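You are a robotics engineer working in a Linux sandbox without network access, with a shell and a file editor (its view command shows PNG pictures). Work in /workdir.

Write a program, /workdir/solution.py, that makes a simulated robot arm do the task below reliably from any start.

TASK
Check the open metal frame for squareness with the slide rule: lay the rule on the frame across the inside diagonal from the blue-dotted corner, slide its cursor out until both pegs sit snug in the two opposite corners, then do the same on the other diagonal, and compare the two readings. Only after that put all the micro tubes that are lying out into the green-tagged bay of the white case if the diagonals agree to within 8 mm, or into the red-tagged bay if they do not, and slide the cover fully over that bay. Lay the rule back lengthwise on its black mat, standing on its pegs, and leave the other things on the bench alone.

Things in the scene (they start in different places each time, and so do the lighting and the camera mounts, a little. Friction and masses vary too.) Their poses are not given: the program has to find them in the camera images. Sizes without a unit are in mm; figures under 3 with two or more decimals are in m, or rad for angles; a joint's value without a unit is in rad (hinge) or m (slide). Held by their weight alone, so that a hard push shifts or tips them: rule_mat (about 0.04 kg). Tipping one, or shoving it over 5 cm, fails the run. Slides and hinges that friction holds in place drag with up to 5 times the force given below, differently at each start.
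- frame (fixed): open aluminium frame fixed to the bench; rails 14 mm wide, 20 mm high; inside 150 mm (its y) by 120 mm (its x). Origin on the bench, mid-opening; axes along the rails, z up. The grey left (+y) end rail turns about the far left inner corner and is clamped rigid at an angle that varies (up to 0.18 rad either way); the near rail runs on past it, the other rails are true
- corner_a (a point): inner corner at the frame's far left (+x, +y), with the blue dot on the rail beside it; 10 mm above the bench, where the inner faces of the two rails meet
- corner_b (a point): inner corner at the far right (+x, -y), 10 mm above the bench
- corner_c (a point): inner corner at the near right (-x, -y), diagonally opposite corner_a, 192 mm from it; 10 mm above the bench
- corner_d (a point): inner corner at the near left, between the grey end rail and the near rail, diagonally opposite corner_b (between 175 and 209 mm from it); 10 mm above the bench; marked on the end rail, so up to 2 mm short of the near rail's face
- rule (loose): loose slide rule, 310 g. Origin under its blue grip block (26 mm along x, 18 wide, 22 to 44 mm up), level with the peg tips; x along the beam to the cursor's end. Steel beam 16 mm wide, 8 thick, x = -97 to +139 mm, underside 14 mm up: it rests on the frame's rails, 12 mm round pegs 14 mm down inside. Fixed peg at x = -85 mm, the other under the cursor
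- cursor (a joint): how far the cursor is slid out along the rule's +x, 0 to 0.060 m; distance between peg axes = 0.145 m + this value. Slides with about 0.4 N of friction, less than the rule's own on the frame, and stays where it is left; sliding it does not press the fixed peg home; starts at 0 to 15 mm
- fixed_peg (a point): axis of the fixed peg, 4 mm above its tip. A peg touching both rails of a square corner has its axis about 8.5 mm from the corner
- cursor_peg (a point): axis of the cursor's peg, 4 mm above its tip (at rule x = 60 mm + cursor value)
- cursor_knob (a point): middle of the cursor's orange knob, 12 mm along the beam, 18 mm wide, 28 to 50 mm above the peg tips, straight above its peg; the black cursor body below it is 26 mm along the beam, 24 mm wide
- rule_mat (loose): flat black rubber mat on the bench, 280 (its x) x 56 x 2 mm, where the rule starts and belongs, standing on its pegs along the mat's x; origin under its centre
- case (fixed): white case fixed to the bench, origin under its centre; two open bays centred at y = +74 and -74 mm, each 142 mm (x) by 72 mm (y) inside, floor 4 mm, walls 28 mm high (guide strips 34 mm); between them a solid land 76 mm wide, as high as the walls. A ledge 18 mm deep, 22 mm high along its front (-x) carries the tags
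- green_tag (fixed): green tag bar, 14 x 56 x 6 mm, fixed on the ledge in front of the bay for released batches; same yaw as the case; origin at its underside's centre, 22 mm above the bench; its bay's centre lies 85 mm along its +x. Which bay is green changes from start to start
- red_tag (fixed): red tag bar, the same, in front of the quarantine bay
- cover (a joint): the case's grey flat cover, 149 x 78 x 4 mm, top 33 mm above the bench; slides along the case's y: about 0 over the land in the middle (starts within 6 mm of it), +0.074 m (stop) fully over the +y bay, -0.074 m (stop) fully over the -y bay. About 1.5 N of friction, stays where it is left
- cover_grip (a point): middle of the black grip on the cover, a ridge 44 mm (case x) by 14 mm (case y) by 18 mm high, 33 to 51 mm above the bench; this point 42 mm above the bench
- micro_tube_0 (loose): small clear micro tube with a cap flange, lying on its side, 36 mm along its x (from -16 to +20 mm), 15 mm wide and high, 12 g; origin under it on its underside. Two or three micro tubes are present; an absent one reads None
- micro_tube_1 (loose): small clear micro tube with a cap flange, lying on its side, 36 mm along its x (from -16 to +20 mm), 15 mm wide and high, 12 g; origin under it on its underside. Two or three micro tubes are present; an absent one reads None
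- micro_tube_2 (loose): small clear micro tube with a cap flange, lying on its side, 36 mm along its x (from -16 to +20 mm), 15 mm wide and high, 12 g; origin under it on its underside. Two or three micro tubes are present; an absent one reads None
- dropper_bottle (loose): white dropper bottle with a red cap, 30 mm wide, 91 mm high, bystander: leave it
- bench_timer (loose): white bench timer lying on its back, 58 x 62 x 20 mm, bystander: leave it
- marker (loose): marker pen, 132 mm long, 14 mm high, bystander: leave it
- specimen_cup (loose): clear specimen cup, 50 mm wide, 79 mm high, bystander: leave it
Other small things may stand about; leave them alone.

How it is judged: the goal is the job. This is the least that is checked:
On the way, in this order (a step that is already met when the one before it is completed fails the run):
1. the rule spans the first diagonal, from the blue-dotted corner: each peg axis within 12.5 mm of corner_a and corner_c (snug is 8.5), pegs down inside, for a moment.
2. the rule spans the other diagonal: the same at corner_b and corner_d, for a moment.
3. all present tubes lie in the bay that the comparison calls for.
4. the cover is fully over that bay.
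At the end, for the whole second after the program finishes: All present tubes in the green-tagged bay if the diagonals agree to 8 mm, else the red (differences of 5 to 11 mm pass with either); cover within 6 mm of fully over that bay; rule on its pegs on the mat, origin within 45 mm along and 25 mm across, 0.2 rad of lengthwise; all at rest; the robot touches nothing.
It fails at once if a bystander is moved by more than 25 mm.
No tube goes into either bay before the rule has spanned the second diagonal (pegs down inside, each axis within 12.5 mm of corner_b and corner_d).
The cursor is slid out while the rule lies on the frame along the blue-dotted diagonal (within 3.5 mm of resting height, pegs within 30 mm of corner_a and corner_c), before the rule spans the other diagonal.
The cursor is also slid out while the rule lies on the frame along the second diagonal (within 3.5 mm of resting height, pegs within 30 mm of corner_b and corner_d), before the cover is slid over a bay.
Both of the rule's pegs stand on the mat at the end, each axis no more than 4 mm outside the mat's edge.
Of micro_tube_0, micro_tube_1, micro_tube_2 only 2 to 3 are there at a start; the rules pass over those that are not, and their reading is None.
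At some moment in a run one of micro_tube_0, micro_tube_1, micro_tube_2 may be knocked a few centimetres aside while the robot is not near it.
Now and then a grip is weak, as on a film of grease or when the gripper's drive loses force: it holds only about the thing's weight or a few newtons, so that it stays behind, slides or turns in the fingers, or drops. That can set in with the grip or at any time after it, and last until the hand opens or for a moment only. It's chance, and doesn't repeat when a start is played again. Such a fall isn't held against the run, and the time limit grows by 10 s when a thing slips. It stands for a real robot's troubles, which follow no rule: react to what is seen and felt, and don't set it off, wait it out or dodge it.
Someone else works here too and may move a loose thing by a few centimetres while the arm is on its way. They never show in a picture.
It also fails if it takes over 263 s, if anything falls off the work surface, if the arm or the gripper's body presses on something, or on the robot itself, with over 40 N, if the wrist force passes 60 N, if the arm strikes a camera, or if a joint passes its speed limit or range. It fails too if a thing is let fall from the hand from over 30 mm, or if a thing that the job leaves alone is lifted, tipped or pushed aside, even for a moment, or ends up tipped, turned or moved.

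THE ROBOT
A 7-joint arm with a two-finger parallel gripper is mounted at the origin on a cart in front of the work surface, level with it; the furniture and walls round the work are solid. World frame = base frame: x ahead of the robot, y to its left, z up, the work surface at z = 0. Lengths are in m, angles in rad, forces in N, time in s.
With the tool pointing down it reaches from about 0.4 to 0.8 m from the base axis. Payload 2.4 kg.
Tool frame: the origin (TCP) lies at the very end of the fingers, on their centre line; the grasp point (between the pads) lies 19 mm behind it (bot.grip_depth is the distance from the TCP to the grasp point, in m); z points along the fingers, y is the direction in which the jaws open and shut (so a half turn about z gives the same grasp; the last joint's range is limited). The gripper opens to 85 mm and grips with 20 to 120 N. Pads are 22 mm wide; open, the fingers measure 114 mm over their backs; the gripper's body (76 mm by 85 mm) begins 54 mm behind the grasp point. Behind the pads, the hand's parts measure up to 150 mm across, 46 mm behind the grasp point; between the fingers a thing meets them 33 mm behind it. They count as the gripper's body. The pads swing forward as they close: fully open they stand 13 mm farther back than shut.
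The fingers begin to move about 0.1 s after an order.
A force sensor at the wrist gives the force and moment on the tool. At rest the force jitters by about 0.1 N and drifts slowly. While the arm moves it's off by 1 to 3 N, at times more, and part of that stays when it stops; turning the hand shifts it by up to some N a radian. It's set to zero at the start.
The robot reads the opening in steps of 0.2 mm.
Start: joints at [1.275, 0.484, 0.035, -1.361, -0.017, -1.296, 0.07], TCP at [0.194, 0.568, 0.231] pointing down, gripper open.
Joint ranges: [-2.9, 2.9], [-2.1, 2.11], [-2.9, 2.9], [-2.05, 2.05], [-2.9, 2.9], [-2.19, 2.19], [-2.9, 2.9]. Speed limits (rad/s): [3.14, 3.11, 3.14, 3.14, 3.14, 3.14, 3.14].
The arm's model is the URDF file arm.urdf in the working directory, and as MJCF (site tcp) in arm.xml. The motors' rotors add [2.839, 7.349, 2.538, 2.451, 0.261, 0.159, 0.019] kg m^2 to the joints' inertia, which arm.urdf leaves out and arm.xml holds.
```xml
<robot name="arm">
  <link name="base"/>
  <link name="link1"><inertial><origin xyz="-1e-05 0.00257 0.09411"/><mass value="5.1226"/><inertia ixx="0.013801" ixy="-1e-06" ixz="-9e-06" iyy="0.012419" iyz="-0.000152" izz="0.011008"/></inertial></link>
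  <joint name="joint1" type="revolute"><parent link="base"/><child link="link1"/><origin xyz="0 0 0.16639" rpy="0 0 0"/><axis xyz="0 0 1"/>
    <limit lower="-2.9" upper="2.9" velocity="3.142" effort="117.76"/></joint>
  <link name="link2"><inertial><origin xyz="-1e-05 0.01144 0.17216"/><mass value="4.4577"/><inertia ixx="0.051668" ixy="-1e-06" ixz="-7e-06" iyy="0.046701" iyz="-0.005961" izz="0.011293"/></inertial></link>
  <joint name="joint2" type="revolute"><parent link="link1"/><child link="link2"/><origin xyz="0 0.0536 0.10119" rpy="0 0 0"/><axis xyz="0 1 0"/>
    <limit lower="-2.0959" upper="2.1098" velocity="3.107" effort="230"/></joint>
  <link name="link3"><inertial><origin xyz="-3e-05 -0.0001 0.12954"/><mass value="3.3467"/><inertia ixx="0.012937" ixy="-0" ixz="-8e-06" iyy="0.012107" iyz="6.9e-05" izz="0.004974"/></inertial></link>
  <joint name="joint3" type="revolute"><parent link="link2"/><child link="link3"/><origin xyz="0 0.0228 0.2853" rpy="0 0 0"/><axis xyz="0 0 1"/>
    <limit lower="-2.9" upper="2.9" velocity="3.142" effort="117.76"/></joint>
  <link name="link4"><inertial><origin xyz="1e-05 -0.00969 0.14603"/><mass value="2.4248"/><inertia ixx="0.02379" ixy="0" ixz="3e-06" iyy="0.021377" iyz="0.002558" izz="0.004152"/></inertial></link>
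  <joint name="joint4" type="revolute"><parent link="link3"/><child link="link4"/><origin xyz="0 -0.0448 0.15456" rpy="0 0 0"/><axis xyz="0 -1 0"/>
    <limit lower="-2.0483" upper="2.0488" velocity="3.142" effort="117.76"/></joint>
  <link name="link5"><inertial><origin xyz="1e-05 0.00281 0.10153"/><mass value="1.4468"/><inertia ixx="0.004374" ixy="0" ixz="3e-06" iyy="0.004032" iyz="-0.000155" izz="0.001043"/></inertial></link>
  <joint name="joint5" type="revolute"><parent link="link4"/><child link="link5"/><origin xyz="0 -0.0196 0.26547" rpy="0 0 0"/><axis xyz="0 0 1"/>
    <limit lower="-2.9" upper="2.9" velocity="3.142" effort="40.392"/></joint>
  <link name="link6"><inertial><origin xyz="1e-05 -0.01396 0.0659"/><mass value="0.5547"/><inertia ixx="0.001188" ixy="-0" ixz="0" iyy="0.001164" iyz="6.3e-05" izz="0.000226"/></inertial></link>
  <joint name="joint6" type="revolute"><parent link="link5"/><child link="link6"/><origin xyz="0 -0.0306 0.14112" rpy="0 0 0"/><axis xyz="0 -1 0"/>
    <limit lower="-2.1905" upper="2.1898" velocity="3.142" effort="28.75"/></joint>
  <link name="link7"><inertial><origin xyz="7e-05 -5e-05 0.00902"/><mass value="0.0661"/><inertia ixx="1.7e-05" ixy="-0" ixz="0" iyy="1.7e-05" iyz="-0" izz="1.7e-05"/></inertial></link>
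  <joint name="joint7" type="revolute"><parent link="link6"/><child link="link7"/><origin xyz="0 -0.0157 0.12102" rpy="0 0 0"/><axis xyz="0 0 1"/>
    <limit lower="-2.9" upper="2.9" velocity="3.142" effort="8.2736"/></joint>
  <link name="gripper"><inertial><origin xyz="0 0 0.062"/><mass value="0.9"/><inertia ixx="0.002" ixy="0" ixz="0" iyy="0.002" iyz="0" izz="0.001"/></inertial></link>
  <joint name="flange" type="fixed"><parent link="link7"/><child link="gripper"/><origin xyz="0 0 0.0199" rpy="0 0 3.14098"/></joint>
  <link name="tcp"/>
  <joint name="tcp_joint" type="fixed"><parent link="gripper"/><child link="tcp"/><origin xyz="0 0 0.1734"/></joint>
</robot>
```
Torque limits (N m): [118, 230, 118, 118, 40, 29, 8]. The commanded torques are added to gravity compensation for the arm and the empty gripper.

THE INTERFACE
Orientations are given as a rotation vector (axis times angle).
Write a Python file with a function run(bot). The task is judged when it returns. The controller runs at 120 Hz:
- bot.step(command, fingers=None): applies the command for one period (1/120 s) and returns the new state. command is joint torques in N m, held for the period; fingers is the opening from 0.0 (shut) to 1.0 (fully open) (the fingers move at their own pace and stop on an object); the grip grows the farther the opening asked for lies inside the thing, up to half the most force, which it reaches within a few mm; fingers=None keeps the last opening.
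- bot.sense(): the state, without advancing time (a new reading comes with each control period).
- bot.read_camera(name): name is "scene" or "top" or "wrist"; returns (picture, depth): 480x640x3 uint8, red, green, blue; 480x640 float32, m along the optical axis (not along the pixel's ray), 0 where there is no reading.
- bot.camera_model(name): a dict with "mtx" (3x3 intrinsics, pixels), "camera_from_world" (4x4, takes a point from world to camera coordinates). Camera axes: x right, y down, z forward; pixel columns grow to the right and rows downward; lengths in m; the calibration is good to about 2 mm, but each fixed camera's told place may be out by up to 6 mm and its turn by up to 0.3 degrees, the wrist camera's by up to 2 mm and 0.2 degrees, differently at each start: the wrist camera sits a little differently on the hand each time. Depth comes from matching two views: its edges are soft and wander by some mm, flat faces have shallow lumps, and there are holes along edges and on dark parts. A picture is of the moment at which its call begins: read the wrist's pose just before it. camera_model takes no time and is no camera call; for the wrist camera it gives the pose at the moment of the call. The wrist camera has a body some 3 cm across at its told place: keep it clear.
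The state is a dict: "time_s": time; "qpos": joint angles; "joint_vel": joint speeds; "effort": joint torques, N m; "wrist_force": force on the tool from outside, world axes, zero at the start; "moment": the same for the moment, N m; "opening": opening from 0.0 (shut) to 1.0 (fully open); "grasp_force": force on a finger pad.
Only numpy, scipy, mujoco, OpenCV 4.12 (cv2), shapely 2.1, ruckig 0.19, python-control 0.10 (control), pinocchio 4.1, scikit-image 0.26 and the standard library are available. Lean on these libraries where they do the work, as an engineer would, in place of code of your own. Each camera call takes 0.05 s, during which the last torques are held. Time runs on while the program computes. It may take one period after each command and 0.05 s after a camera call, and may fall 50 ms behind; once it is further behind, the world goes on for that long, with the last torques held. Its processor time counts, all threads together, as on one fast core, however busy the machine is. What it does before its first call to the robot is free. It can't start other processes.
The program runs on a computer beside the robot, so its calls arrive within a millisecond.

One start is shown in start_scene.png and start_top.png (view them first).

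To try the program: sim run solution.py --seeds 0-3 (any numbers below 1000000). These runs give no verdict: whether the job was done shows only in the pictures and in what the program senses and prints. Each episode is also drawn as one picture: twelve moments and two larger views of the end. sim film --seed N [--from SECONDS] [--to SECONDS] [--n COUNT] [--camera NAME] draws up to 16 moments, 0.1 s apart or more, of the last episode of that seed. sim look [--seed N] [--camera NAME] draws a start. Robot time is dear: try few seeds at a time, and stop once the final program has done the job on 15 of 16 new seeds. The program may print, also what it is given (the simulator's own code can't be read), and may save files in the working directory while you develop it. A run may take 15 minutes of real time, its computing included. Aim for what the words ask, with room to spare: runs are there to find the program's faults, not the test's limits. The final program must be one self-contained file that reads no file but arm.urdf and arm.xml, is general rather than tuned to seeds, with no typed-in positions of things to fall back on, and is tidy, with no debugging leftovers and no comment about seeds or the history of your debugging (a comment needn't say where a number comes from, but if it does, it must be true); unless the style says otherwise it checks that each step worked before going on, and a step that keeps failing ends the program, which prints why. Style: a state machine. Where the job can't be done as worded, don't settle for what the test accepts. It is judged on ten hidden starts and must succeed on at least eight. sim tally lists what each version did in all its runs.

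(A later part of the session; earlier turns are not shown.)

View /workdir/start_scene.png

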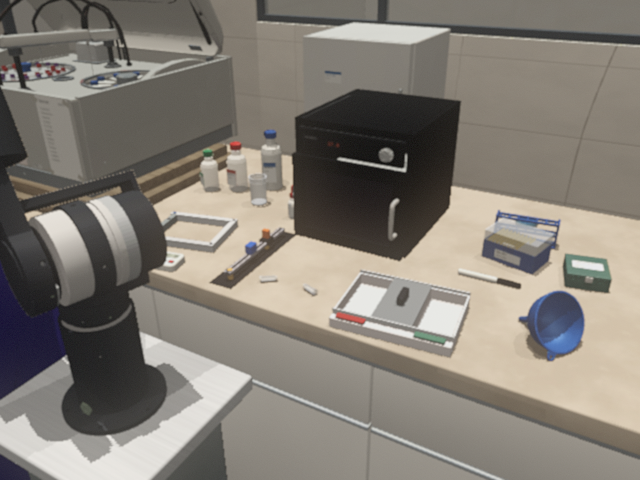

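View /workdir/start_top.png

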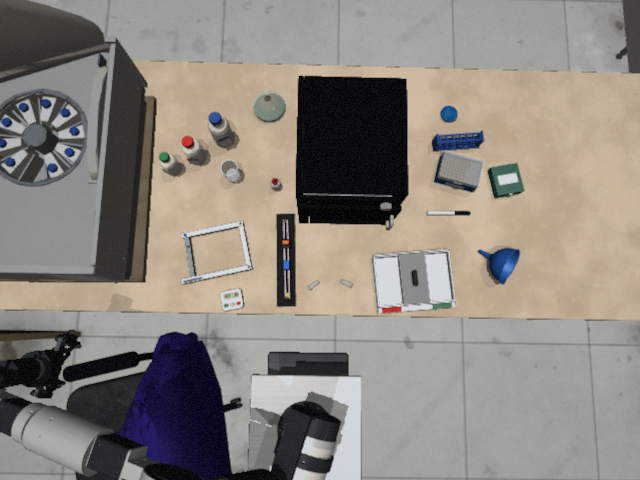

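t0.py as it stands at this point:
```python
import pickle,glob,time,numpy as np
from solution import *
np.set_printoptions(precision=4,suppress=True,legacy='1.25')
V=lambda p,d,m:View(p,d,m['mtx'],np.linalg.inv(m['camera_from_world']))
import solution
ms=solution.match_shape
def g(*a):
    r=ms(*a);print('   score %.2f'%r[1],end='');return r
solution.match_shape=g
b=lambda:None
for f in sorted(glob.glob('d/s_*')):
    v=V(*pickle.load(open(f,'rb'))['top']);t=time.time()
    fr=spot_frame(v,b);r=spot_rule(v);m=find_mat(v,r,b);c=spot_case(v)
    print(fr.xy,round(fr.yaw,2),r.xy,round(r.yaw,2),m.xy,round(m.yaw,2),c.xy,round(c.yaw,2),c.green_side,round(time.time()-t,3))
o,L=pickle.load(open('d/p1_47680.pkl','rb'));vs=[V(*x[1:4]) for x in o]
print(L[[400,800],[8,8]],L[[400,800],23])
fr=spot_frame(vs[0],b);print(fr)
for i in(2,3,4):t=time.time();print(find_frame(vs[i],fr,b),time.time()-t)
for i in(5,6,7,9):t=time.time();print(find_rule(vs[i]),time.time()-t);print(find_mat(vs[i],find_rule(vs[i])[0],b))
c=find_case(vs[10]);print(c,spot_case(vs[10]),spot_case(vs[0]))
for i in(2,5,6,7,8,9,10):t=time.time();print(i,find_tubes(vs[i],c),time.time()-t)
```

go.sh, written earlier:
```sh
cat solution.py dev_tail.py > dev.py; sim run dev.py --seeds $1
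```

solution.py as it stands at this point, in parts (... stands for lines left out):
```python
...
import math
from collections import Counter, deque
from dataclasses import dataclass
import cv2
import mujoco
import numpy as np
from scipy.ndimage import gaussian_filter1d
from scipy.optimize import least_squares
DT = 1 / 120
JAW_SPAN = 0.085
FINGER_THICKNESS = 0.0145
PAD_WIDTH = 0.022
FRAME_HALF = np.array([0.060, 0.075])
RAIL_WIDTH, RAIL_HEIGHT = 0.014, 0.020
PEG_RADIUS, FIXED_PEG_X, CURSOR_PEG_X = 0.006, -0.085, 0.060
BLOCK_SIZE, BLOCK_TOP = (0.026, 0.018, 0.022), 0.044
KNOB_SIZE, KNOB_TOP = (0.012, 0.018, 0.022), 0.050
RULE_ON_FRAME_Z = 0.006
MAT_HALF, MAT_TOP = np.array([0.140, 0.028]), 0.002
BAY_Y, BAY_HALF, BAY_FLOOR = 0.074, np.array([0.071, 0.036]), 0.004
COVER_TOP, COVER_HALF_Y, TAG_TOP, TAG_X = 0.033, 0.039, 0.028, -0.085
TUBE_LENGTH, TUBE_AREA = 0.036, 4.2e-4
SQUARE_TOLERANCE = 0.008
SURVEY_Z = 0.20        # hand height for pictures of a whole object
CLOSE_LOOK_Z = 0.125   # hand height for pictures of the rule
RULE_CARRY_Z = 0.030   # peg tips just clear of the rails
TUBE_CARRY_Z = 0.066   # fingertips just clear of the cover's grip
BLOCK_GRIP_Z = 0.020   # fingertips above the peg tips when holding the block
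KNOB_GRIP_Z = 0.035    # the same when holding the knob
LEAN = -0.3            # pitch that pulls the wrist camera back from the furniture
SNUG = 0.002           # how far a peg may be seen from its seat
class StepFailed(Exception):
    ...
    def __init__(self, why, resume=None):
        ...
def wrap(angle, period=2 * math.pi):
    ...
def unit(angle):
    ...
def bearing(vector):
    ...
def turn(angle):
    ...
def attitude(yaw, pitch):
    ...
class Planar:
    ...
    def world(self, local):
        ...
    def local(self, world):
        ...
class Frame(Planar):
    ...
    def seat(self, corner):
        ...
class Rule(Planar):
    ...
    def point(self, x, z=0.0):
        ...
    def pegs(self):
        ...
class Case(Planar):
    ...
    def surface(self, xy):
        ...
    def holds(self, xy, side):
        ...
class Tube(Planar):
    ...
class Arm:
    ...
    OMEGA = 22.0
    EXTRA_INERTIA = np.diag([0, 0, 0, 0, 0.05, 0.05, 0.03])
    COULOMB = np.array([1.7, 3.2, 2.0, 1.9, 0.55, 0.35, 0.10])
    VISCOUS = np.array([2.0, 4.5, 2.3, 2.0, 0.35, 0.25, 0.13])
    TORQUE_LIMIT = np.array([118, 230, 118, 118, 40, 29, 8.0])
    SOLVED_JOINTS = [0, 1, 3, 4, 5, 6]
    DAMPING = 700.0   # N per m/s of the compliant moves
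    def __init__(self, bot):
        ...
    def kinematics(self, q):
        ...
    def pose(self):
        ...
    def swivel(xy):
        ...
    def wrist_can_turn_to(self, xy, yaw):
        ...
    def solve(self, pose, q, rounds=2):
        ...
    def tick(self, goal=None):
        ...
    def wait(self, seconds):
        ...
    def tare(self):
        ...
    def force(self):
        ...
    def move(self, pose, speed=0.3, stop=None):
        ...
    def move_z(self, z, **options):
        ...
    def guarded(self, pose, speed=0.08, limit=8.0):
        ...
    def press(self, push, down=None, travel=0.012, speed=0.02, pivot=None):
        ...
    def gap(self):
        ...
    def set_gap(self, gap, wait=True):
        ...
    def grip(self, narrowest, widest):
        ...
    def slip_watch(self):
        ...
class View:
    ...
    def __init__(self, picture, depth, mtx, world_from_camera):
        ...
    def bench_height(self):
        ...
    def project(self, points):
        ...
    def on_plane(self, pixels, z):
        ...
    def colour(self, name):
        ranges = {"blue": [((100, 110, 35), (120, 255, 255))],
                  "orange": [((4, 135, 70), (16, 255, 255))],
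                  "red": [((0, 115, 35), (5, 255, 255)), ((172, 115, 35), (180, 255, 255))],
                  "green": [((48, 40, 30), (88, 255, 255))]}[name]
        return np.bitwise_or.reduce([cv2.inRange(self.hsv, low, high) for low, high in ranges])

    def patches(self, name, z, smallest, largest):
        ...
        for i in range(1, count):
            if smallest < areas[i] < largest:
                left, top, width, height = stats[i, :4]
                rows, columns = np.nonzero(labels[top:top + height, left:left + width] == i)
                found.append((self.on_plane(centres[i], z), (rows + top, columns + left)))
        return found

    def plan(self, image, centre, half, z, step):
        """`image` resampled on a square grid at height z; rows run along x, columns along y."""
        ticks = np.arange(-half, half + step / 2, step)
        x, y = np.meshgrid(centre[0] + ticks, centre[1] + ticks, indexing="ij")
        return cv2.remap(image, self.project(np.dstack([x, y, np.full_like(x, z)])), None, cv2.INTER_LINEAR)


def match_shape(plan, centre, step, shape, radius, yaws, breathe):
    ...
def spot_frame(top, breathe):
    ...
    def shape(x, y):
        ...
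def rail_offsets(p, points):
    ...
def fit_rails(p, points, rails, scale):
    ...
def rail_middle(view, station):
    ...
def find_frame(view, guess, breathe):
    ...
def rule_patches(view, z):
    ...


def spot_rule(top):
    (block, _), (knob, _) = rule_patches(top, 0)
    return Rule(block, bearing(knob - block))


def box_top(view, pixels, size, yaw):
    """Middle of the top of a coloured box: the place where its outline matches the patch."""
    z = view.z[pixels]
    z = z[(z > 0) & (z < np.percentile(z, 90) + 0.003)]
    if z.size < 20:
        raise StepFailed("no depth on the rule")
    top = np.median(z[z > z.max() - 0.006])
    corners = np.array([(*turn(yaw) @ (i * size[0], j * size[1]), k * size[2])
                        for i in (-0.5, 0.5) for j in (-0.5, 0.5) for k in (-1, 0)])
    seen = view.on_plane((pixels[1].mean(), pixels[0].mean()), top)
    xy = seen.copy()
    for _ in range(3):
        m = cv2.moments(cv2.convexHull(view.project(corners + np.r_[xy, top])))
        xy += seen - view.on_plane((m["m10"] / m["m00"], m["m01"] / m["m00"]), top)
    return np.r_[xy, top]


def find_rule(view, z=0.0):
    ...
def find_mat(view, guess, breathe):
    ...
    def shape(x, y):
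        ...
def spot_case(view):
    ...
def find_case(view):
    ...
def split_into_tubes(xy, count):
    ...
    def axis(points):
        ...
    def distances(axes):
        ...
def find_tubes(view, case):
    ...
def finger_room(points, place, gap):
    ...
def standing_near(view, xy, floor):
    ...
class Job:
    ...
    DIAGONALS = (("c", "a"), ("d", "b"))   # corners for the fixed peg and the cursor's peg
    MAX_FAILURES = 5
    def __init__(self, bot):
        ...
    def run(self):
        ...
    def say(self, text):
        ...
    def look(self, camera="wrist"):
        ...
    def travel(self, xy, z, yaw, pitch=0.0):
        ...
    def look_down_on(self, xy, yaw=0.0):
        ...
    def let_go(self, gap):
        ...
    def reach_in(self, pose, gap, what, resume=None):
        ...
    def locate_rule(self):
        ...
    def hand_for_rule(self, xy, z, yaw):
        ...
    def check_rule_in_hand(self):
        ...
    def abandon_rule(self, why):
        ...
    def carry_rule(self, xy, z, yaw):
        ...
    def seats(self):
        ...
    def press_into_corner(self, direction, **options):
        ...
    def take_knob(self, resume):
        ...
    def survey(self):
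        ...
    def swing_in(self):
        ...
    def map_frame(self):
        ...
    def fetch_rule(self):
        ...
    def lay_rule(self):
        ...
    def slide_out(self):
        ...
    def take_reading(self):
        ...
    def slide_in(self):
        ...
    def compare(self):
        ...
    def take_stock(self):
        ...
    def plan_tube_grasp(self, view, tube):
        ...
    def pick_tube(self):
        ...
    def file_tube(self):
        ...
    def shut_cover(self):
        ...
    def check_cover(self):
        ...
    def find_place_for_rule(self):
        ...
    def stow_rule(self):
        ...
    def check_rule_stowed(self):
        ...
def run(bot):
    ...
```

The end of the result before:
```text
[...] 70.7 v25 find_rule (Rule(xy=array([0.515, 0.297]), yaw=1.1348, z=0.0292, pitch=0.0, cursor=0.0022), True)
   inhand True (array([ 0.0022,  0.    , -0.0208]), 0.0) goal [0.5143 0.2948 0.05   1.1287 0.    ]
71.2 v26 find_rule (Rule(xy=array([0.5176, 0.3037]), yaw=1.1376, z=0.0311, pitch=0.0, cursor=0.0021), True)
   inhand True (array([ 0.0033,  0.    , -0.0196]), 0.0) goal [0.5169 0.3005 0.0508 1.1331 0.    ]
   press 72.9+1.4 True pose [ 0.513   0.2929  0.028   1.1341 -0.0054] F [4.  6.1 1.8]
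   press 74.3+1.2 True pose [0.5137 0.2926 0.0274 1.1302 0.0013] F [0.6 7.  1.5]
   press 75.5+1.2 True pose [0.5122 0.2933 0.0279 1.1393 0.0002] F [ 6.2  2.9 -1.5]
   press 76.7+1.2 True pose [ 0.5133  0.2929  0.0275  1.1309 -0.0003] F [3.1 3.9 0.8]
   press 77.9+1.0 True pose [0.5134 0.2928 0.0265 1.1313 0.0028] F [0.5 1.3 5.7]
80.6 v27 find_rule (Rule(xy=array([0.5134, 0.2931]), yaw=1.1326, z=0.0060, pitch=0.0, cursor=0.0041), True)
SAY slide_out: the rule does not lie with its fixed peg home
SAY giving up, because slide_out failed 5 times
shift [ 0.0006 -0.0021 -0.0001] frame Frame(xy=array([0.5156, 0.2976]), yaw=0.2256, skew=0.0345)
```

```bash
cd /workdir; cat > t2.py <<'E'
import pickle,sys,numpy as np
from solution import *
Vs,L=pickle.load(open('d/r_%s.pkl'%sys.argv[1],'rb'));ims=[]
for i in map(int,sys.argv[2:]):
    v=View(*Vs[i][1:]);im=cv2.resize(v.picture[:400,220:440,::-1],None,fx=2.5,fy=2.5)
    for c in('blue','orange'):
        m=cv2.resize(v.colour(c)[:400,220:440],None,fx=2.5,fy=2.5,interpolation=0);cv2.drawContours(im,cv2.findContours(m,cv2.RETR_LIST,1)[0],-1,(0,255,0))
    ims.append(im)
cv2.imwrite('m.png',np.hstack(ims))
E
python t2.py 838783 4 6 7
```

View /workdir/m.png

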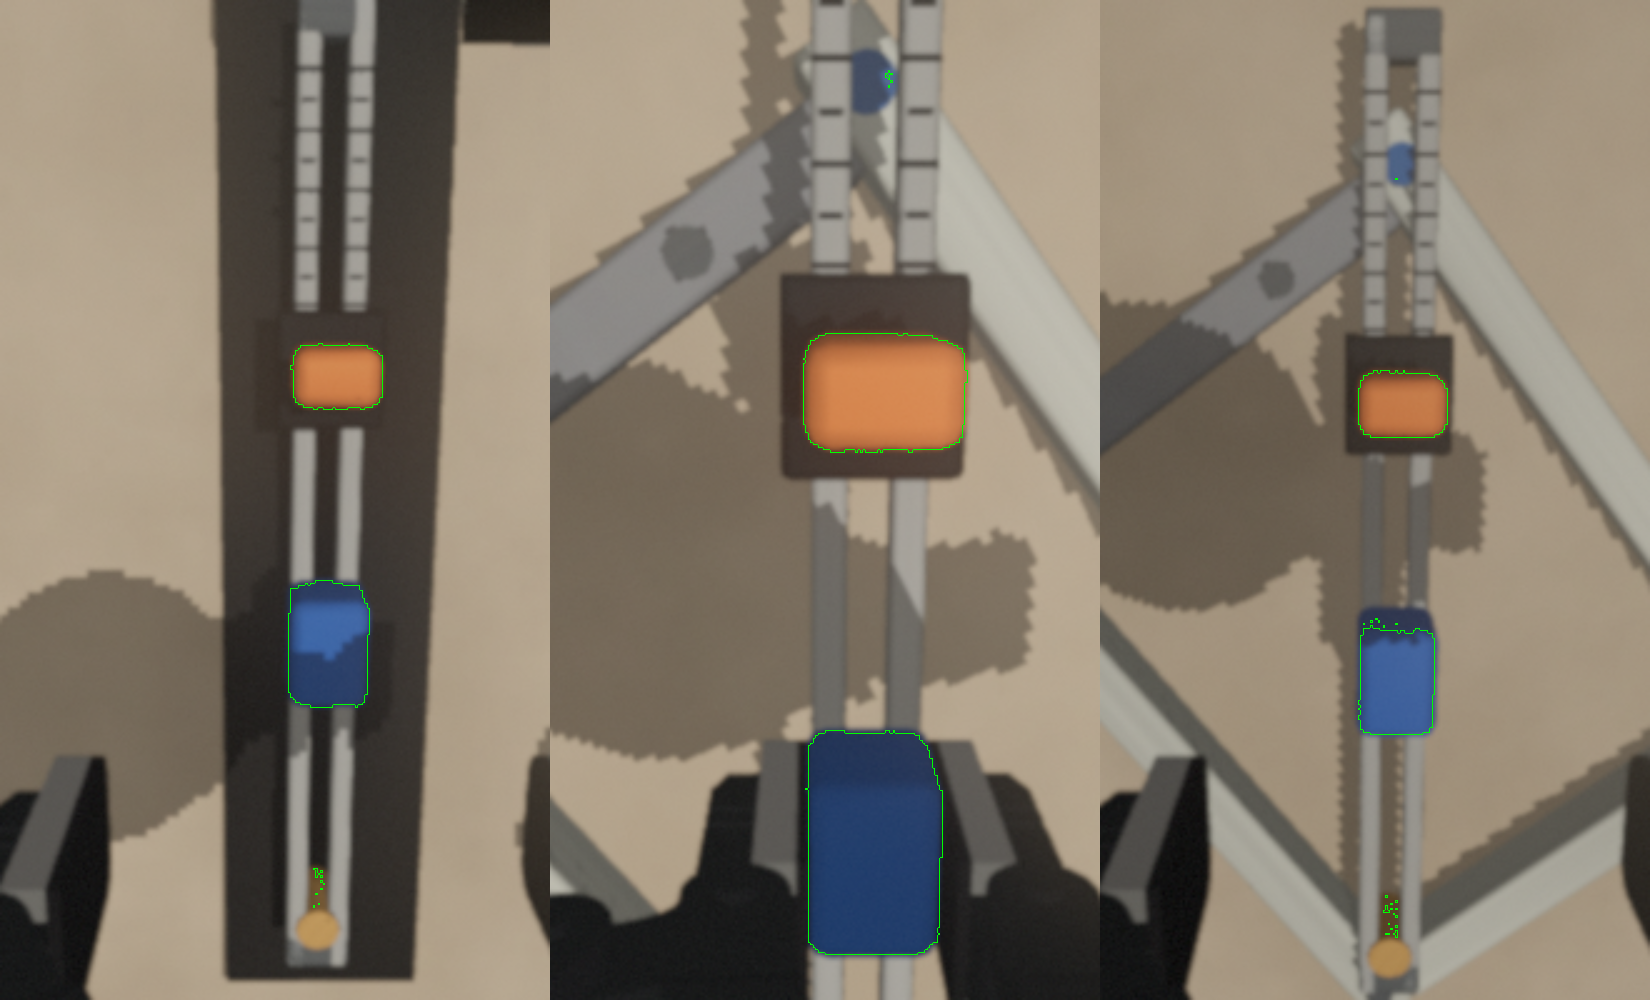

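```bash
cd /workdir; cat > ed.py <<'E'
s=open('solution.py').read()
s=s.replace('''def box_top(view, pixels, size, yaw):
    """Middle of the top of a coloured box: the place where its outline matches the patch."""
''','''def box_top(view, pixels, size, yaw):
    """Middle of the top of a coloured box: the place where its outline matches the patch."""
    pixels = view.with_shaded_parts(pixels)
''')
s=s.replace('''    def plan(self,''','''    def with_shaded_parts(self, pixels):
        """A raised patch together with the adjoining pixels of its hue that are duller or darker."""
        hue, saturation, value = np.median(self.hsv[pixels], axis=0)
        alike = cv2.inRange(self.hsv, (hue - 9, 0.58 * saturation, 0.3 * value), (hue + 9, 255, 255))
        if hue < 30:
            alike[self.seen & (self.z < 0.008)] = 0   # the bench has a similar hue
        alike[pixels] = 255
        cv2.floodFill(alike, None, (int(pixels[1][0]), int(pixels[0][0])), 1, flags=8)
        return np.nonzero(alike == 1)

    def plan(self,''')
s=s.replace('((100, 110, 35), (120, 255, 255))','((100, 85, 35), (120, 255, 255))').replace('((4, 135, 70), (16, 255, 255))','((4, 120, 70), (15, 255, 255))')
open('solution.py','w').write(s)
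E
python ed.py; python t0.py | head -12|cut -c1-120; cat > t3.py <<'E'
import pickle,sys,numpy as np
from solution import *
np.set_printoptions(precision=4,suppress=True,legacy='1.25')
Vs,L=pickle.load(open('d/r_%s.pkl'%sys.argv[1],'rb'))
for i in map(int,sys.argv[2:]):
    r=find_rule(View(*Vs[i][1:]))[0];print(i,r.xy,np.array([r.yaw,r.z,r.cursor]))
E
python t3.py 838783 4 5 6 7 8 9 12 13 14 17 18 19; rm d/r_*;  bash go.sh 1; cat d/r_*.txt
```

```text
   score 0.53   score 0.79[0.505 0.305] -0.2 [0.4692 0.0743] 0.01 [0.4942 0.0768] 0.01 [ 0.4606 -0.3202] 0.06 1 0.064
   score 0.65   score 0.30[0.5   0.265] -0.0 [0.4638 0.0548] -0.03 [0.4713 0.0573] -0.03 [ 0.4234 -0.3327] -0.02 -1 0.05
   score 0.65   score 0.99[0.525 0.275] 0.2 [0.4637 0.0758] -0.08 [0.4812 0.0733] -0.08 [ 0.4501 -0.2978] -0.01 1 0.059
   score 0.61   score 0.73[0.535 0.265] -0.2 [0.4642 0.0802] -0.02 [0.4842 0.0777] -0.04 [ 0.4541 -0.3262] -0.11 -1 0.05
   score 0.52   score 0.82[0.54 0.3 ] -0.1 [0.4739 0.0752] 0.04 [0.4989 0.0777] 0.06 [ 0.4331 -0.3083] -0.1 1 0.058
   score 0.66   score 0.94[0.515 0.265] -0.1 [0.4495 0.0665] 0.07 [0.472  0.0665] 0.03 [ 0.4278 -0.3282] 0.18 1 0.057
   score 0.64   score 1.02[0.51 0.29] -0.2 [0.4693 0.0654] 0.0 [0.4843 0.0629] 0.04 [ 0.4532 -0.3078] -0.15 -1 0.056
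   score 0.56   score 0.66[0.525 0.3  ] -0.3 [0.4627 0.0807] 0.11 [0.4827 0.0782] 0.07 [ 0.4328 -0.314 ] -0.06 -1 0.056
   score 0.72   score 0.71[0.525 0.26 ] -0.0 [0.4594 0.0619] -0.01 [0.4844 0.0594] 0.03 [ 0.4427 -0.3302] -0.14 -1 0.056
   score 0.63   score 0.61[0.535 0.295] -0.2 [0.4848 0.072 ] 0.05 [0.4998 0.0745] 0.03 [ 0.4364 -0.3004] -0.02 1 0.061
   score 0.63   score 0.94[0.515 0.305] -0.2 [0.4631 0.082 ] -0.0 [0.4831 0.0795] -0.0 [ 0.4464 -0.3069] -0.18 1 0.083
   score 0.52   score 0.86[0.49 0.28] -0.3 [0.4664 0.0643] 0.03 [0.4839 0.0668] 0.01 [ 0.4369 -0.3113] 0.19 1 0.058
4 [0.4641 0.0577] [0.003  0.002  0.0022]
5 [0.4659 0.0574] [0.0098 0.0295 0.0021]
6 [0.5181 0.3027] [1.1392 0.0304 0.0021]
7 [0.5142 0.2948] [1.1304 0.0061 0.0023]
8 [0.5142 0.2948] [1.1309 0.006  0.0022]
9 [0.5142 0.2948] [1.132  0.006  0.0024]
12 [0.5142 0.2949] [1.1332 0.006  0.0023]
13 [0.5141 0.2948] [1.1322 0.006  0.0025]
14 [0.5141 0.2949] [1.1316 0.006  0.0023]
17 [0.5141 0.295 ] [1.1345 0.0061 0.0022]
18 [0.514  0.2948] [1.1338 0.0059 0.0024]
19 [0.514  0.2949] [1.1346 0.006  0.0024]
seed 1: stopped at 165.05 s: the program stopped with an error, or used up its computing time (165.05 s)
  peaks (forces smoothed over 0.04 s; joint_speed as a share of its limit): {'wrist_N': 9.54, 'joint_speed': 0.6}; upsets: ['micro_tube_1 knocked at 38.7 s']
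  printed:
    Traceback (most recent call last):
      File "/workdir/dev.py", line 1079, in run
        _pk.dump((_VIEWS,np.array(_LOG)),open('d/r_%s.pkl'%tag,'wb'))
        ~~~~~~~~^^^^^^^^^^^^^^^^^^^^^^^^^^^^^^^^^^^^^^^^^^^^^^^^^^^^^
    OSError: [Errno 27] File too large
    [ 34.7 s] take_reading: the pegs are 22.6 and 1.3 mm from their seats
    [ 35.2 s] slide_out: the rule does not lie with its fixed peg home
    [ 44.5 s] fetch_rule: no firm grip on the rule's block
    [ 69.7 s] take_reading: the pegs are 24.8 and 1.3 mm from their seats
    [ 70.2 s] slide_out: the rule does not lie with its fixed peg home
    [ 99.3 s] take_reading: the pegs are 18.2 and 1.2 mm from their seats
    [ 99.8 s] slide_out: the rule does not lie with its fixed peg home
    [132.0 s] take_reading: the pegs are 19.4 and 1.3 mm from their seats
    [132.5 s] slide_out: the rule does not lie with its fixed peg home
    [165.1 s] take_reading: the pegs are 20.8 and 1.2 mm from their seats
    [165.1 s] giving up, because take_reading failed 5 times
    tag 838783 expected 175.4 178.4 shift [ 0.6 -2.1 -0.1] minq4 -1.82 maxq7 1.54
seed 1 drawn, picture: /workdir/pics/film_18_1.png
1 run
0.4 v0 spot_frame Frame(xy=array([0.51, 0.31]), yaw=0.2999, skew=0.0)
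0.6 v0 find_mat Planar(xy=array([0.4819, 0.0627]), yaw=0.0038)
3.8 v2 find_frame Frame(xy=array([0.5136, 0.2985]), yaw=0.2264, skew=0.0390)
6.0 v3 find_frame Frame(xy=array([0.5169, 0.2994]), yaw=0.2248, skew=0.0299)
8.0 v4 find_rule (Rule(xy=array([0.464 , 0.0577]), yaw=0.0032, z=0.0019, pitch=0.0, cursor=0.0022), True)
11.2 v5 find_rule (Rule(xy=array([0.4659, 0.0574]), yaw=0.0103, z=0.0295, pitch=0.0, cursor=0.0020), True)
   inhand True (array([-0.0001, -0.    , -0.0205]), 0.0) goal [0.466  0.0577 0.05   0.0033 0.    ]
13.8 v6 find_rule (Rule(xy=array([0.5181, 0.3027]), yaw=1.1385, z=0.0303, pitch=0.0, cursor=0.0020), True)
   inhand True (array([ 0.0001, -0.    , -0.0201]), 0.0) goal [0.5179 0.3026 0.0505 1.1331 0.    ]
   press 15.6+1.4 True pose [ 0.5139  0.2951  0.0285  1.1348 -0.0052] F [4.1 5.8 2.3]
   press 17.0+1.3 True pose [0.5148 0.2948 0.0279 1.1301 0.0013] F [0.7 6.8 1.6]
   press 18.3+1.2 True pose [0.5132 0.2954 0.0284 1.1403 0.0002] F [ 5.9  3.5 -1. ]
   press 19.4+1.3 True pose [ 0.5145  0.2949  0.028   1.1286 -0.    ] F [3.1 3.8 0.6]
   press 20.7+0.6 True pose [0.5145 0.295  0.0265 1.129  0.0026] F [0.4 1.6 4.1]
23.0 v7 find_rule (Rule(xy=array([0.5142, 0.2947]), yaw=1.1297, z=0.0058, pitch=0.0, cursor=0.0023), True)
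   press 25.7+0.4 True pose [ 0.5411  0.3512  0.0414  1.1297 -0.3004] F [0.4 0.3 2.7]
   press 27.3+1.0 True pose [ 0.5529  0.3771  0.0413  1.1284 -0.2972] F [-3.3 -6.5  3. ]
   press 28.3+1.5 True pose [ 0.5527  0.3771  0.0413  1.1317 -0.3013] F [-0.4 -7.   2.7]
   press 29.8+0.8 True pose [ 0.5531  0.3767  0.0413  1.1148 -0.3005] F [-6.2 -2.7  2.7]
   press 30.6+1.0 True pose [ 0.5528  0.3769  0.0413  1.1369 -0.2995] F [-2.3 -4.4  3.8]
   press 31.6+0.5 True pose [ 0.5525  0.3765  0.0412  1.1379 -0.3005] F [-0.4 -1.8  0.7]
34.0 v8 find_rule (Rule(xy=array([0.5235, 0.3161]), yaw=1.1412, z=0.0032, pitch=-0.0319, cursor=0.0076), True)
34.7 v9 find_rule (Rule(xy=array([0.5235, 0.3159]), yaw=1.1443, z=0.0032, pitch=-0.0295, cursor=0.0078), True)
SAY take_reading: the pegs are 22.6 and 1.3 mm from their seats
35.2 v10 find_rule (Rule(xy=array([0.5234, 0.3158]), yaw=1.1436, z=0.0032, pitch=-0.0301, cursor=0.0080), True)
SAY slide_out: the rule does not lie with its fixed peg home
35.7 v11 find_rule (Rule(xy=array([0.5234, 0.3159]), yaw=1.1436, z=0.0031, pitch=-0.0323, cursor=0.0080), True)
   press 38.3+0.4 True pose [ 0.5513  0.3766  0.0408  1.1433 -0.3001] F [ 0.5 -0.1  2.4]
40.9 v12 find_rule (Rule(xy=array([0.523 , 0.3158]), yaw=1.1443, z=0.0031, pitch=-0.0306, cursor=0.0011), True)
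41.4 v13 find_rule (Rule(xy=array([0.523 , 0.3157]), yaw=1.1453, z=0.0032, pitch=-0.0285, cursor=0.0011), True)
SAY fetch_rule: no firm grip on the rule's block
45.4 v14 find_rule (Rule(xy=array([0.5224, 0.3163]), yaw=1.1466, z=0.0031, pitch=-0.0317, cursor=0.0011), True)
48.5 v15 find_rule (Rule(xy=array([0.5231, 0.3181]), yaw=1.1526, z=0.0293, pitch=0.0, cursor=0.0009), True)
   inhand True (array([-0.0001,  0.    , -0.0206]), 0.0) goal [0.5232 0.3181 0.05   1.1466 0.    ]
49.1 v16 find_rule (Rule(xy=array([0.5175, 0.3027]), yaw=1.1388, z=0.0308, pitch=0.0, cursor=0.0010), True)
   inhand True (array([ 0.    ,  0.    , -0.0198]), 0.0) goal [0.5178 0.3025 0.0506 1.1331 0.    ]
   press 50.9+1.5 True pose [ 0.5138  0.2952  0.0281  1.1347 -0.0051] F [3.9 5.9 1.9]
   press 52.3+1.3 True pose [0.5146 0.2949 0.0275 1.1298 0.0011] F [0.5 6.6 1.5]
   press 53.6+1.2 True pose [0.5129 0.2956 0.028  1.1409 0.0003] F [ 5.8  3.5 -1.3]
   press 54.8+1.1 True pose [0.5143 0.295  0.0277 1.1282 0.0001] F [3.4 4.2 0. ]
   press 55.9+0.5 True pose [0.5144 0.2952 0.0265 1.1282 0.0023] F [1.8 1.  4.6]
58.2 v17 find_rule (Rule(xy=array([0.5144, 0.2947]), yaw=1.1310, z=0.0059, pitch=0.0, cursor=0.0012), True)
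   press 60.8+0.4 True pose [ 0.5406  0.3503  0.0415  1.1311 -0.3004] F [0.4 0.2 1.9]
   press 62.4+1.0 True pose [ 0.553   0.3772  0.0414  1.1297 -0.297 ] F [-3.8 -6.   2.9]
   press 63.5+1.4 True pose [ 0.5527  0.3772  0.0414  1.1341 -0.3014] F [-0.3 -7.2  3.4]
   press 64.9+0.8 True pose [ 0.5531  0.3768  0.0414  1.1168 -0.3002] F [-6.6 -2.3  3. ]
   press 65.7+0.9 True pose [ 0.5528  0.3769  0.0414  1.137  -0.2997] F [-2.3 -4.1  2.1]
   press 66.6+0.5 True pose [ 0.5525  0.3766  0.0413  1.1402 -0.3005] F [-0.6 -1.8  0.7]
69.0 v18 find_rule (Rule(xy=array([0.5246, 0.3184]), yaw=1.1426, z=0.0032, pitch=-0.0326, cursor=0.0051), True)
69.7 v19 find_rule (Rule(xy=array([0.5244, 0.3178]), yaw=1.1448, z=0.0033, pitch=-0.0310, cursor=0.0056), True)
SAY take_reading: the pegs are 24.8 and 1.3 mm from their seats
70.2 v20 find_rule (Rule(xy=array([0.5244, 0.3178]), yaw=1.1455, z=0.0032, pitch=-0.0301, cursor=0.0056), True)
SAY slide_out: the rule does not lie with its fixed peg home
70.7 v21 find_rule (Rule(xy=array([0.5243, 0.3179]), yaw=1.1429, z=0.0033, pitch=-0.0290, cursor=0.0055), True)
71.2 v22 find_rule (Rule(xy=array([0.5244, 0.3178]), yaw=1.1440, z=0.0031, pitch=-0.0311, cursor=0.0057), True)
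74.4 v23 find_rule (Rule(xy=array([0.5252, 0.3199]), yaw=1.1523, z=0.0293, pitch=0.0, cursor=0.0040), True)
   inhand True (array([ 0.0002,  0.    , -0.0206]), 0.0) goal [0.5252 0.3197 0.05   1.144  0.    ]
75.0 v24 find_rule (Rule(xy=array([0.5174, 0.3027]), yaw=1.1369, z=0.0307, pitch=0.0, cursor=0.0039), True)
   inhand True (array([ 0.0002,  0.    , -0.0198]), 0.0) goal [0.5177 0.3023 0.0506 1.1331 0.    ]
   press 76.8+1.4 True pose [ 0.5136  0.2951  0.0282  1.1341 -0.0055] F [3.8 6.1 2. ]
   press 78.2+1.2 True pose [0.5144 0.2948 0.0276 1.1301 0.0014] F [0.6 7.  1.6]
   press 79.4+1.2 True pose [0.5127 0.2955 0.0281 1.1401 0.0003] F [ 6.   3.2 -1.2]
   press 80.6+1.3 True pose [ 0.514   0.295   0.0278  1.1288 -0.    ] F [3.1 3.9 0.5]
   press 82.0+2.6 True pose [ 0.5139  0.2953  0.0265  1.1336 -0.0002] F [0.9 2.  4.2]
86.2 v25 find_rule (Rule(xy=array([0.5138, 0.295 ]), yaw=1.1354, z=0.0059, pitch=0.0, cursor=0.0043), True)
   press 88.8+0.4 True pose [ 0.5412  0.3534  0.0414  1.1354 -0.3004] F [0.1 0.4 2.5]
   press 90.3+1.6 True pose [ 0.553   0.3772  0.0413  1.1238 -0.2975] F [-3.8 -6.4  2.7]
   press 91.9+2.0 True pose [ 0.5526  0.3771  0.0413  1.1301 -0.3013] F [-0.2 -6.5  3. ]
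   press 93.9+0.7 True pose [ 0.5532  0.3768  0.0413  1.1108 -0.2997] F [-6.5 -2.6  3.2]
   press 94.7+1.0 True pose [ 0.5529  0.377   0.0413  1.1359 -0.2996] F [-3.  -4.5  3.5]
   press 95.7+1.1 True pose [ 0.5524  0.3764  0.0412  1.134  -0.3022] F [-0.3 -1.4  1. ]
98.7 v26 find_rule (Rule(xy=array([0.5213, 0.3123]), yaw=1.1373, z=0.0030, pitch=-0.0333, cursor=0.0122), True)
99.3 v27 find_rule (Rule(xy=array([0.5214, 0.3121]), yaw=1.1385, z=0.0031, pitch=-0.0314, cursor=0.0124), True)
SAY take_reading: the pegs are 18.2 and 1.2 mm from their seats
99.8 v28 find_rule (Rule(xy=array([0.5214, 0.312 ]), yaw=1.1391, z=0.0031, pitch=-0.0323, cursor=0.0124), True)
SAY slide_out: the rule does not lie with its fixed peg home
100.3 v29 find_rule (Rule(xy=array([0.5212, 0.3121]), yaw=1.1389, z=0.0031, pitch=-0.0313, cursor=0.0125), True)
   press 103.0+0.4 True pose [ 0.5513  0.3767  0.0409  1.1386 -0.3002] F [ 0.4 -0.4  2.4]
105.7 v30 find_rule (Rule(xy=array([0.5193, 0.3093]), yaw=1.1385, z=0.0030, pitch=-0.0288, cursor=0.0040), True)
106.2 v31 find_rule (Rule(xy=array([0.5193, 0.3095]), yaw=1.1386, z=0.0030, pitch=-0.0294, cursor=0.0041), True)
109.4 v32 find_rule (Rule(xy=array([0.52  , 0.3114]), yaw=1.1452, z=0.0293, pitch=0.0, cursor=0.0038), True)
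   inhand True (array([ 0.    ,  0.    , -0.0206]), 0.0) goal [0.5201 0.3113 0.05   1.1387 0.    ]
109.9 v33 find_rule (Rule(xy=array([0.5176, 0.303 ]), yaw=1.1377, z=0.0310, pitch=0.0, cursor=0.0038), True)
   inhand True (array([ 0.0004,  0.    , -0.0196]), 0.0) goal [0.5178 0.3025 0.0506 1.1331 0.    ]
   press 111.7+1.4 True pose [ 0.5137  0.2952  0.0279  1.1348 -0.0048] F [3.7 5.9 2.1]
   press 113.1+1.4 True pose [0.5144 0.2949 0.0273 1.1302 0.0009] F [0.6 6.6 2. ]
   press 114.4+1.1 True pose [0.5128 0.2956 0.0278 1.1406 0.0004] F [ 5.7  3.6 -0.9]
   press 115.5+1.1 True pose [0.5141 0.295  0.0275 1.1289 0.    ] F [3.3 4.3 0.5]
   press 116.6+0.6 True pose [0.5142 0.2952 0.0265 1.1287 0.0024] F [1.2 1.6 4.7]
118.9 v34 find_rule (Rule(xy=array([0.5142, 0.2949]), yaw=1.1327, z=0.0060, pitch=0.0, cursor=0.0040), True)
   press 121.5+0.4 True pose [ 0.5417  0.3529  0.0415  1.1326 -0.3003] F [0.2 0.3 2.9]
   press 123.0+1.1 True pose [ 0.5529  0.3771  0.0415  1.1286 -0.2972] F [-3.4 -6.3  2.7]
   press 124.2+1.4 True pose [ 0.5527  0.3771  0.0414  1.1337 -0.3017] F [-0.2 -7.2  3.1]
   press 125.6+1.8 True pose [ 0.5531  0.3767  0.0415  1.1285 -0.2982] F [-6.2 -3.3  2.9]
   press 127.4+1.7 True pose [ 0.5527  0.3768  0.0414  1.132  -0.3016] F [-2.4 -4.1  3.2]
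   press 129.1+0.4 True pose [ 0.5525  0.3764  0.0414  1.1292 -0.3017] F [-1.5 -1.5  1. ]
131.4 v35 find_rule (Rule(xy=array([0.5215, 0.3134]), yaw=1.1345, z=0.0032, pitch=-0.0296, cursor=0.0108), True)
132.0 v36 find_rule (Rule(xy=array([0.5216, 0.3133]), yaw=1.1345, z=0.0031, pitch=-0.0327, cursor=0.0112), True)
SAY take_reading: the pegs are 19.4 and 1.3 mm from their seats
132.5 v37 find_rule (Rule(xy=array([0.5214, 0.3132]), yaw=1.1330, z=0.0030, pitch=-0.0323, cursor=0.0113), True)
SAY slide_out: the rule does not lie with its fixed peg home
133.0 v38 find_rule (Rule(xy=array([0.5215, 0.3132]), yaw=1.1340, z=0.0031, pitch=-0.0320, cursor=0.0113), True)
   press 135.6+0.4 True pose [ 0.5513  0.3766  0.0408  1.1337 -0.3001] F [0.2 0.  2.7]
138.3 v39 find_rule (Rule(xy=array([0.5201, 0.3115]), yaw=1.1353, z=0.0031, pitch=-0.0262, cursor=0.0028), True)
138.8 v40 find_rule (Rule(xy=array([0.52  , 0.3117]), yaw=1.1339, z=0.0031, pitch=-0.0283, cursor=0.0028), True)
142.0 v41 find_rule (Rule(xy=array([0.5207, 0.3138]), yaw=1.1421, z=0.0292, pitch=0.0, cursor=0.0027), True)
   inhand True (array([ 0.0002,  0.    , -0.0208]), 0.0) goal [0.5209 0.3135 0.05   1.1339 0.    ]
142.6 v42 find_rule (Rule(xy=array([0.5175, 0.3031]), yaw=1.1375, z=0.0310, pitch=0.0, cursor=0.0027), True)
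   inhand True (array([ 0.0006,  0.    , -0.0197]), 0.0) goal [0.5177 0.3023 0.0508 1.1331 0.    ]
   press 144.3+1.4 True pose [ 0.5136  0.2951  0.0281  1.1346 -0.0053] F [3.8 5.8 2.3]
   press 145.7+1.3 True pose [0.5144 0.2948 0.0275 1.1303 0.0013] F [0.6 6.8 2. ]
   press 147.0+1.2 True pose [0.5127 0.2955 0.028  1.1403 0.0003] F [ 5.9  3.  -1. ]
   press 148.1+1.3 True pose [ 0.514   0.295   0.0276  1.1286 -0.0001] F [3.1 3.9 0.9]
   press 149.4+0.6 True pose [0.5142 0.2951 0.0266 1.1296 0.0026] F [0.9 2.1 4.1]
151.7 v43 find_rule (Rule(xy=array([0.5142, 0.2948]), yaw=1.1337, z=0.0059, pitch=0.0, cursor=0.0030), True)
   press 154.3+0.4 True pose [ 0.5411  0.352   0.0415  1.1338 -0.3004] F [0.1 0.3 2.3]
   press 155.9+1.1 True pose [ 0.5529  0.3772  0.0414  1.1293 -0.2972] F [-3.6 -6.4  3. ]
   press 157.0+1.5 True pose [ 0.5527  0.3772  0.0414  1.1345 -0.3015] F [-0.2 -7.1  3.6]
   press 158.5+0.8 True pose [ 0.5531  0.3768  0.0414  1.1161 -0.301 ] F [-5.8 -3.1  2.5]
   press 159.2+2.1 True pose [ 0.5527  0.3769  0.0414  1.1293 -0.2998] F [-2.2 -4.1  3.4]
   press 161.3+1.1 True pose [ 0.5525  0.3764  0.0414  1.1345 -0.3006] F [-0.9 -1.2  0.6]
164.4 v44 find_rule (Rule(xy=array([0.5223, 0.3146]), yaw=1.1354, z=0.0032, pitch=-0.0298, cursor=0.0094), True)
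165.1 v45 find_rule (Rule(xy=array([0.5224, 0.3144]), yaw=1.1371, z=0.0032, pitch=-0.0309, cursor=0.0098), True)
SAY take_reading: the pegs are 20.8 and 1.2 mm from their seats
SAY giving up, because take_reading failed 5 times
shift [ 0.0006 -0.0021 -0.0001] frame Frame(xy=array([0.5156, 0.2976]), yaw=0.2256, skew=0.0345)
```

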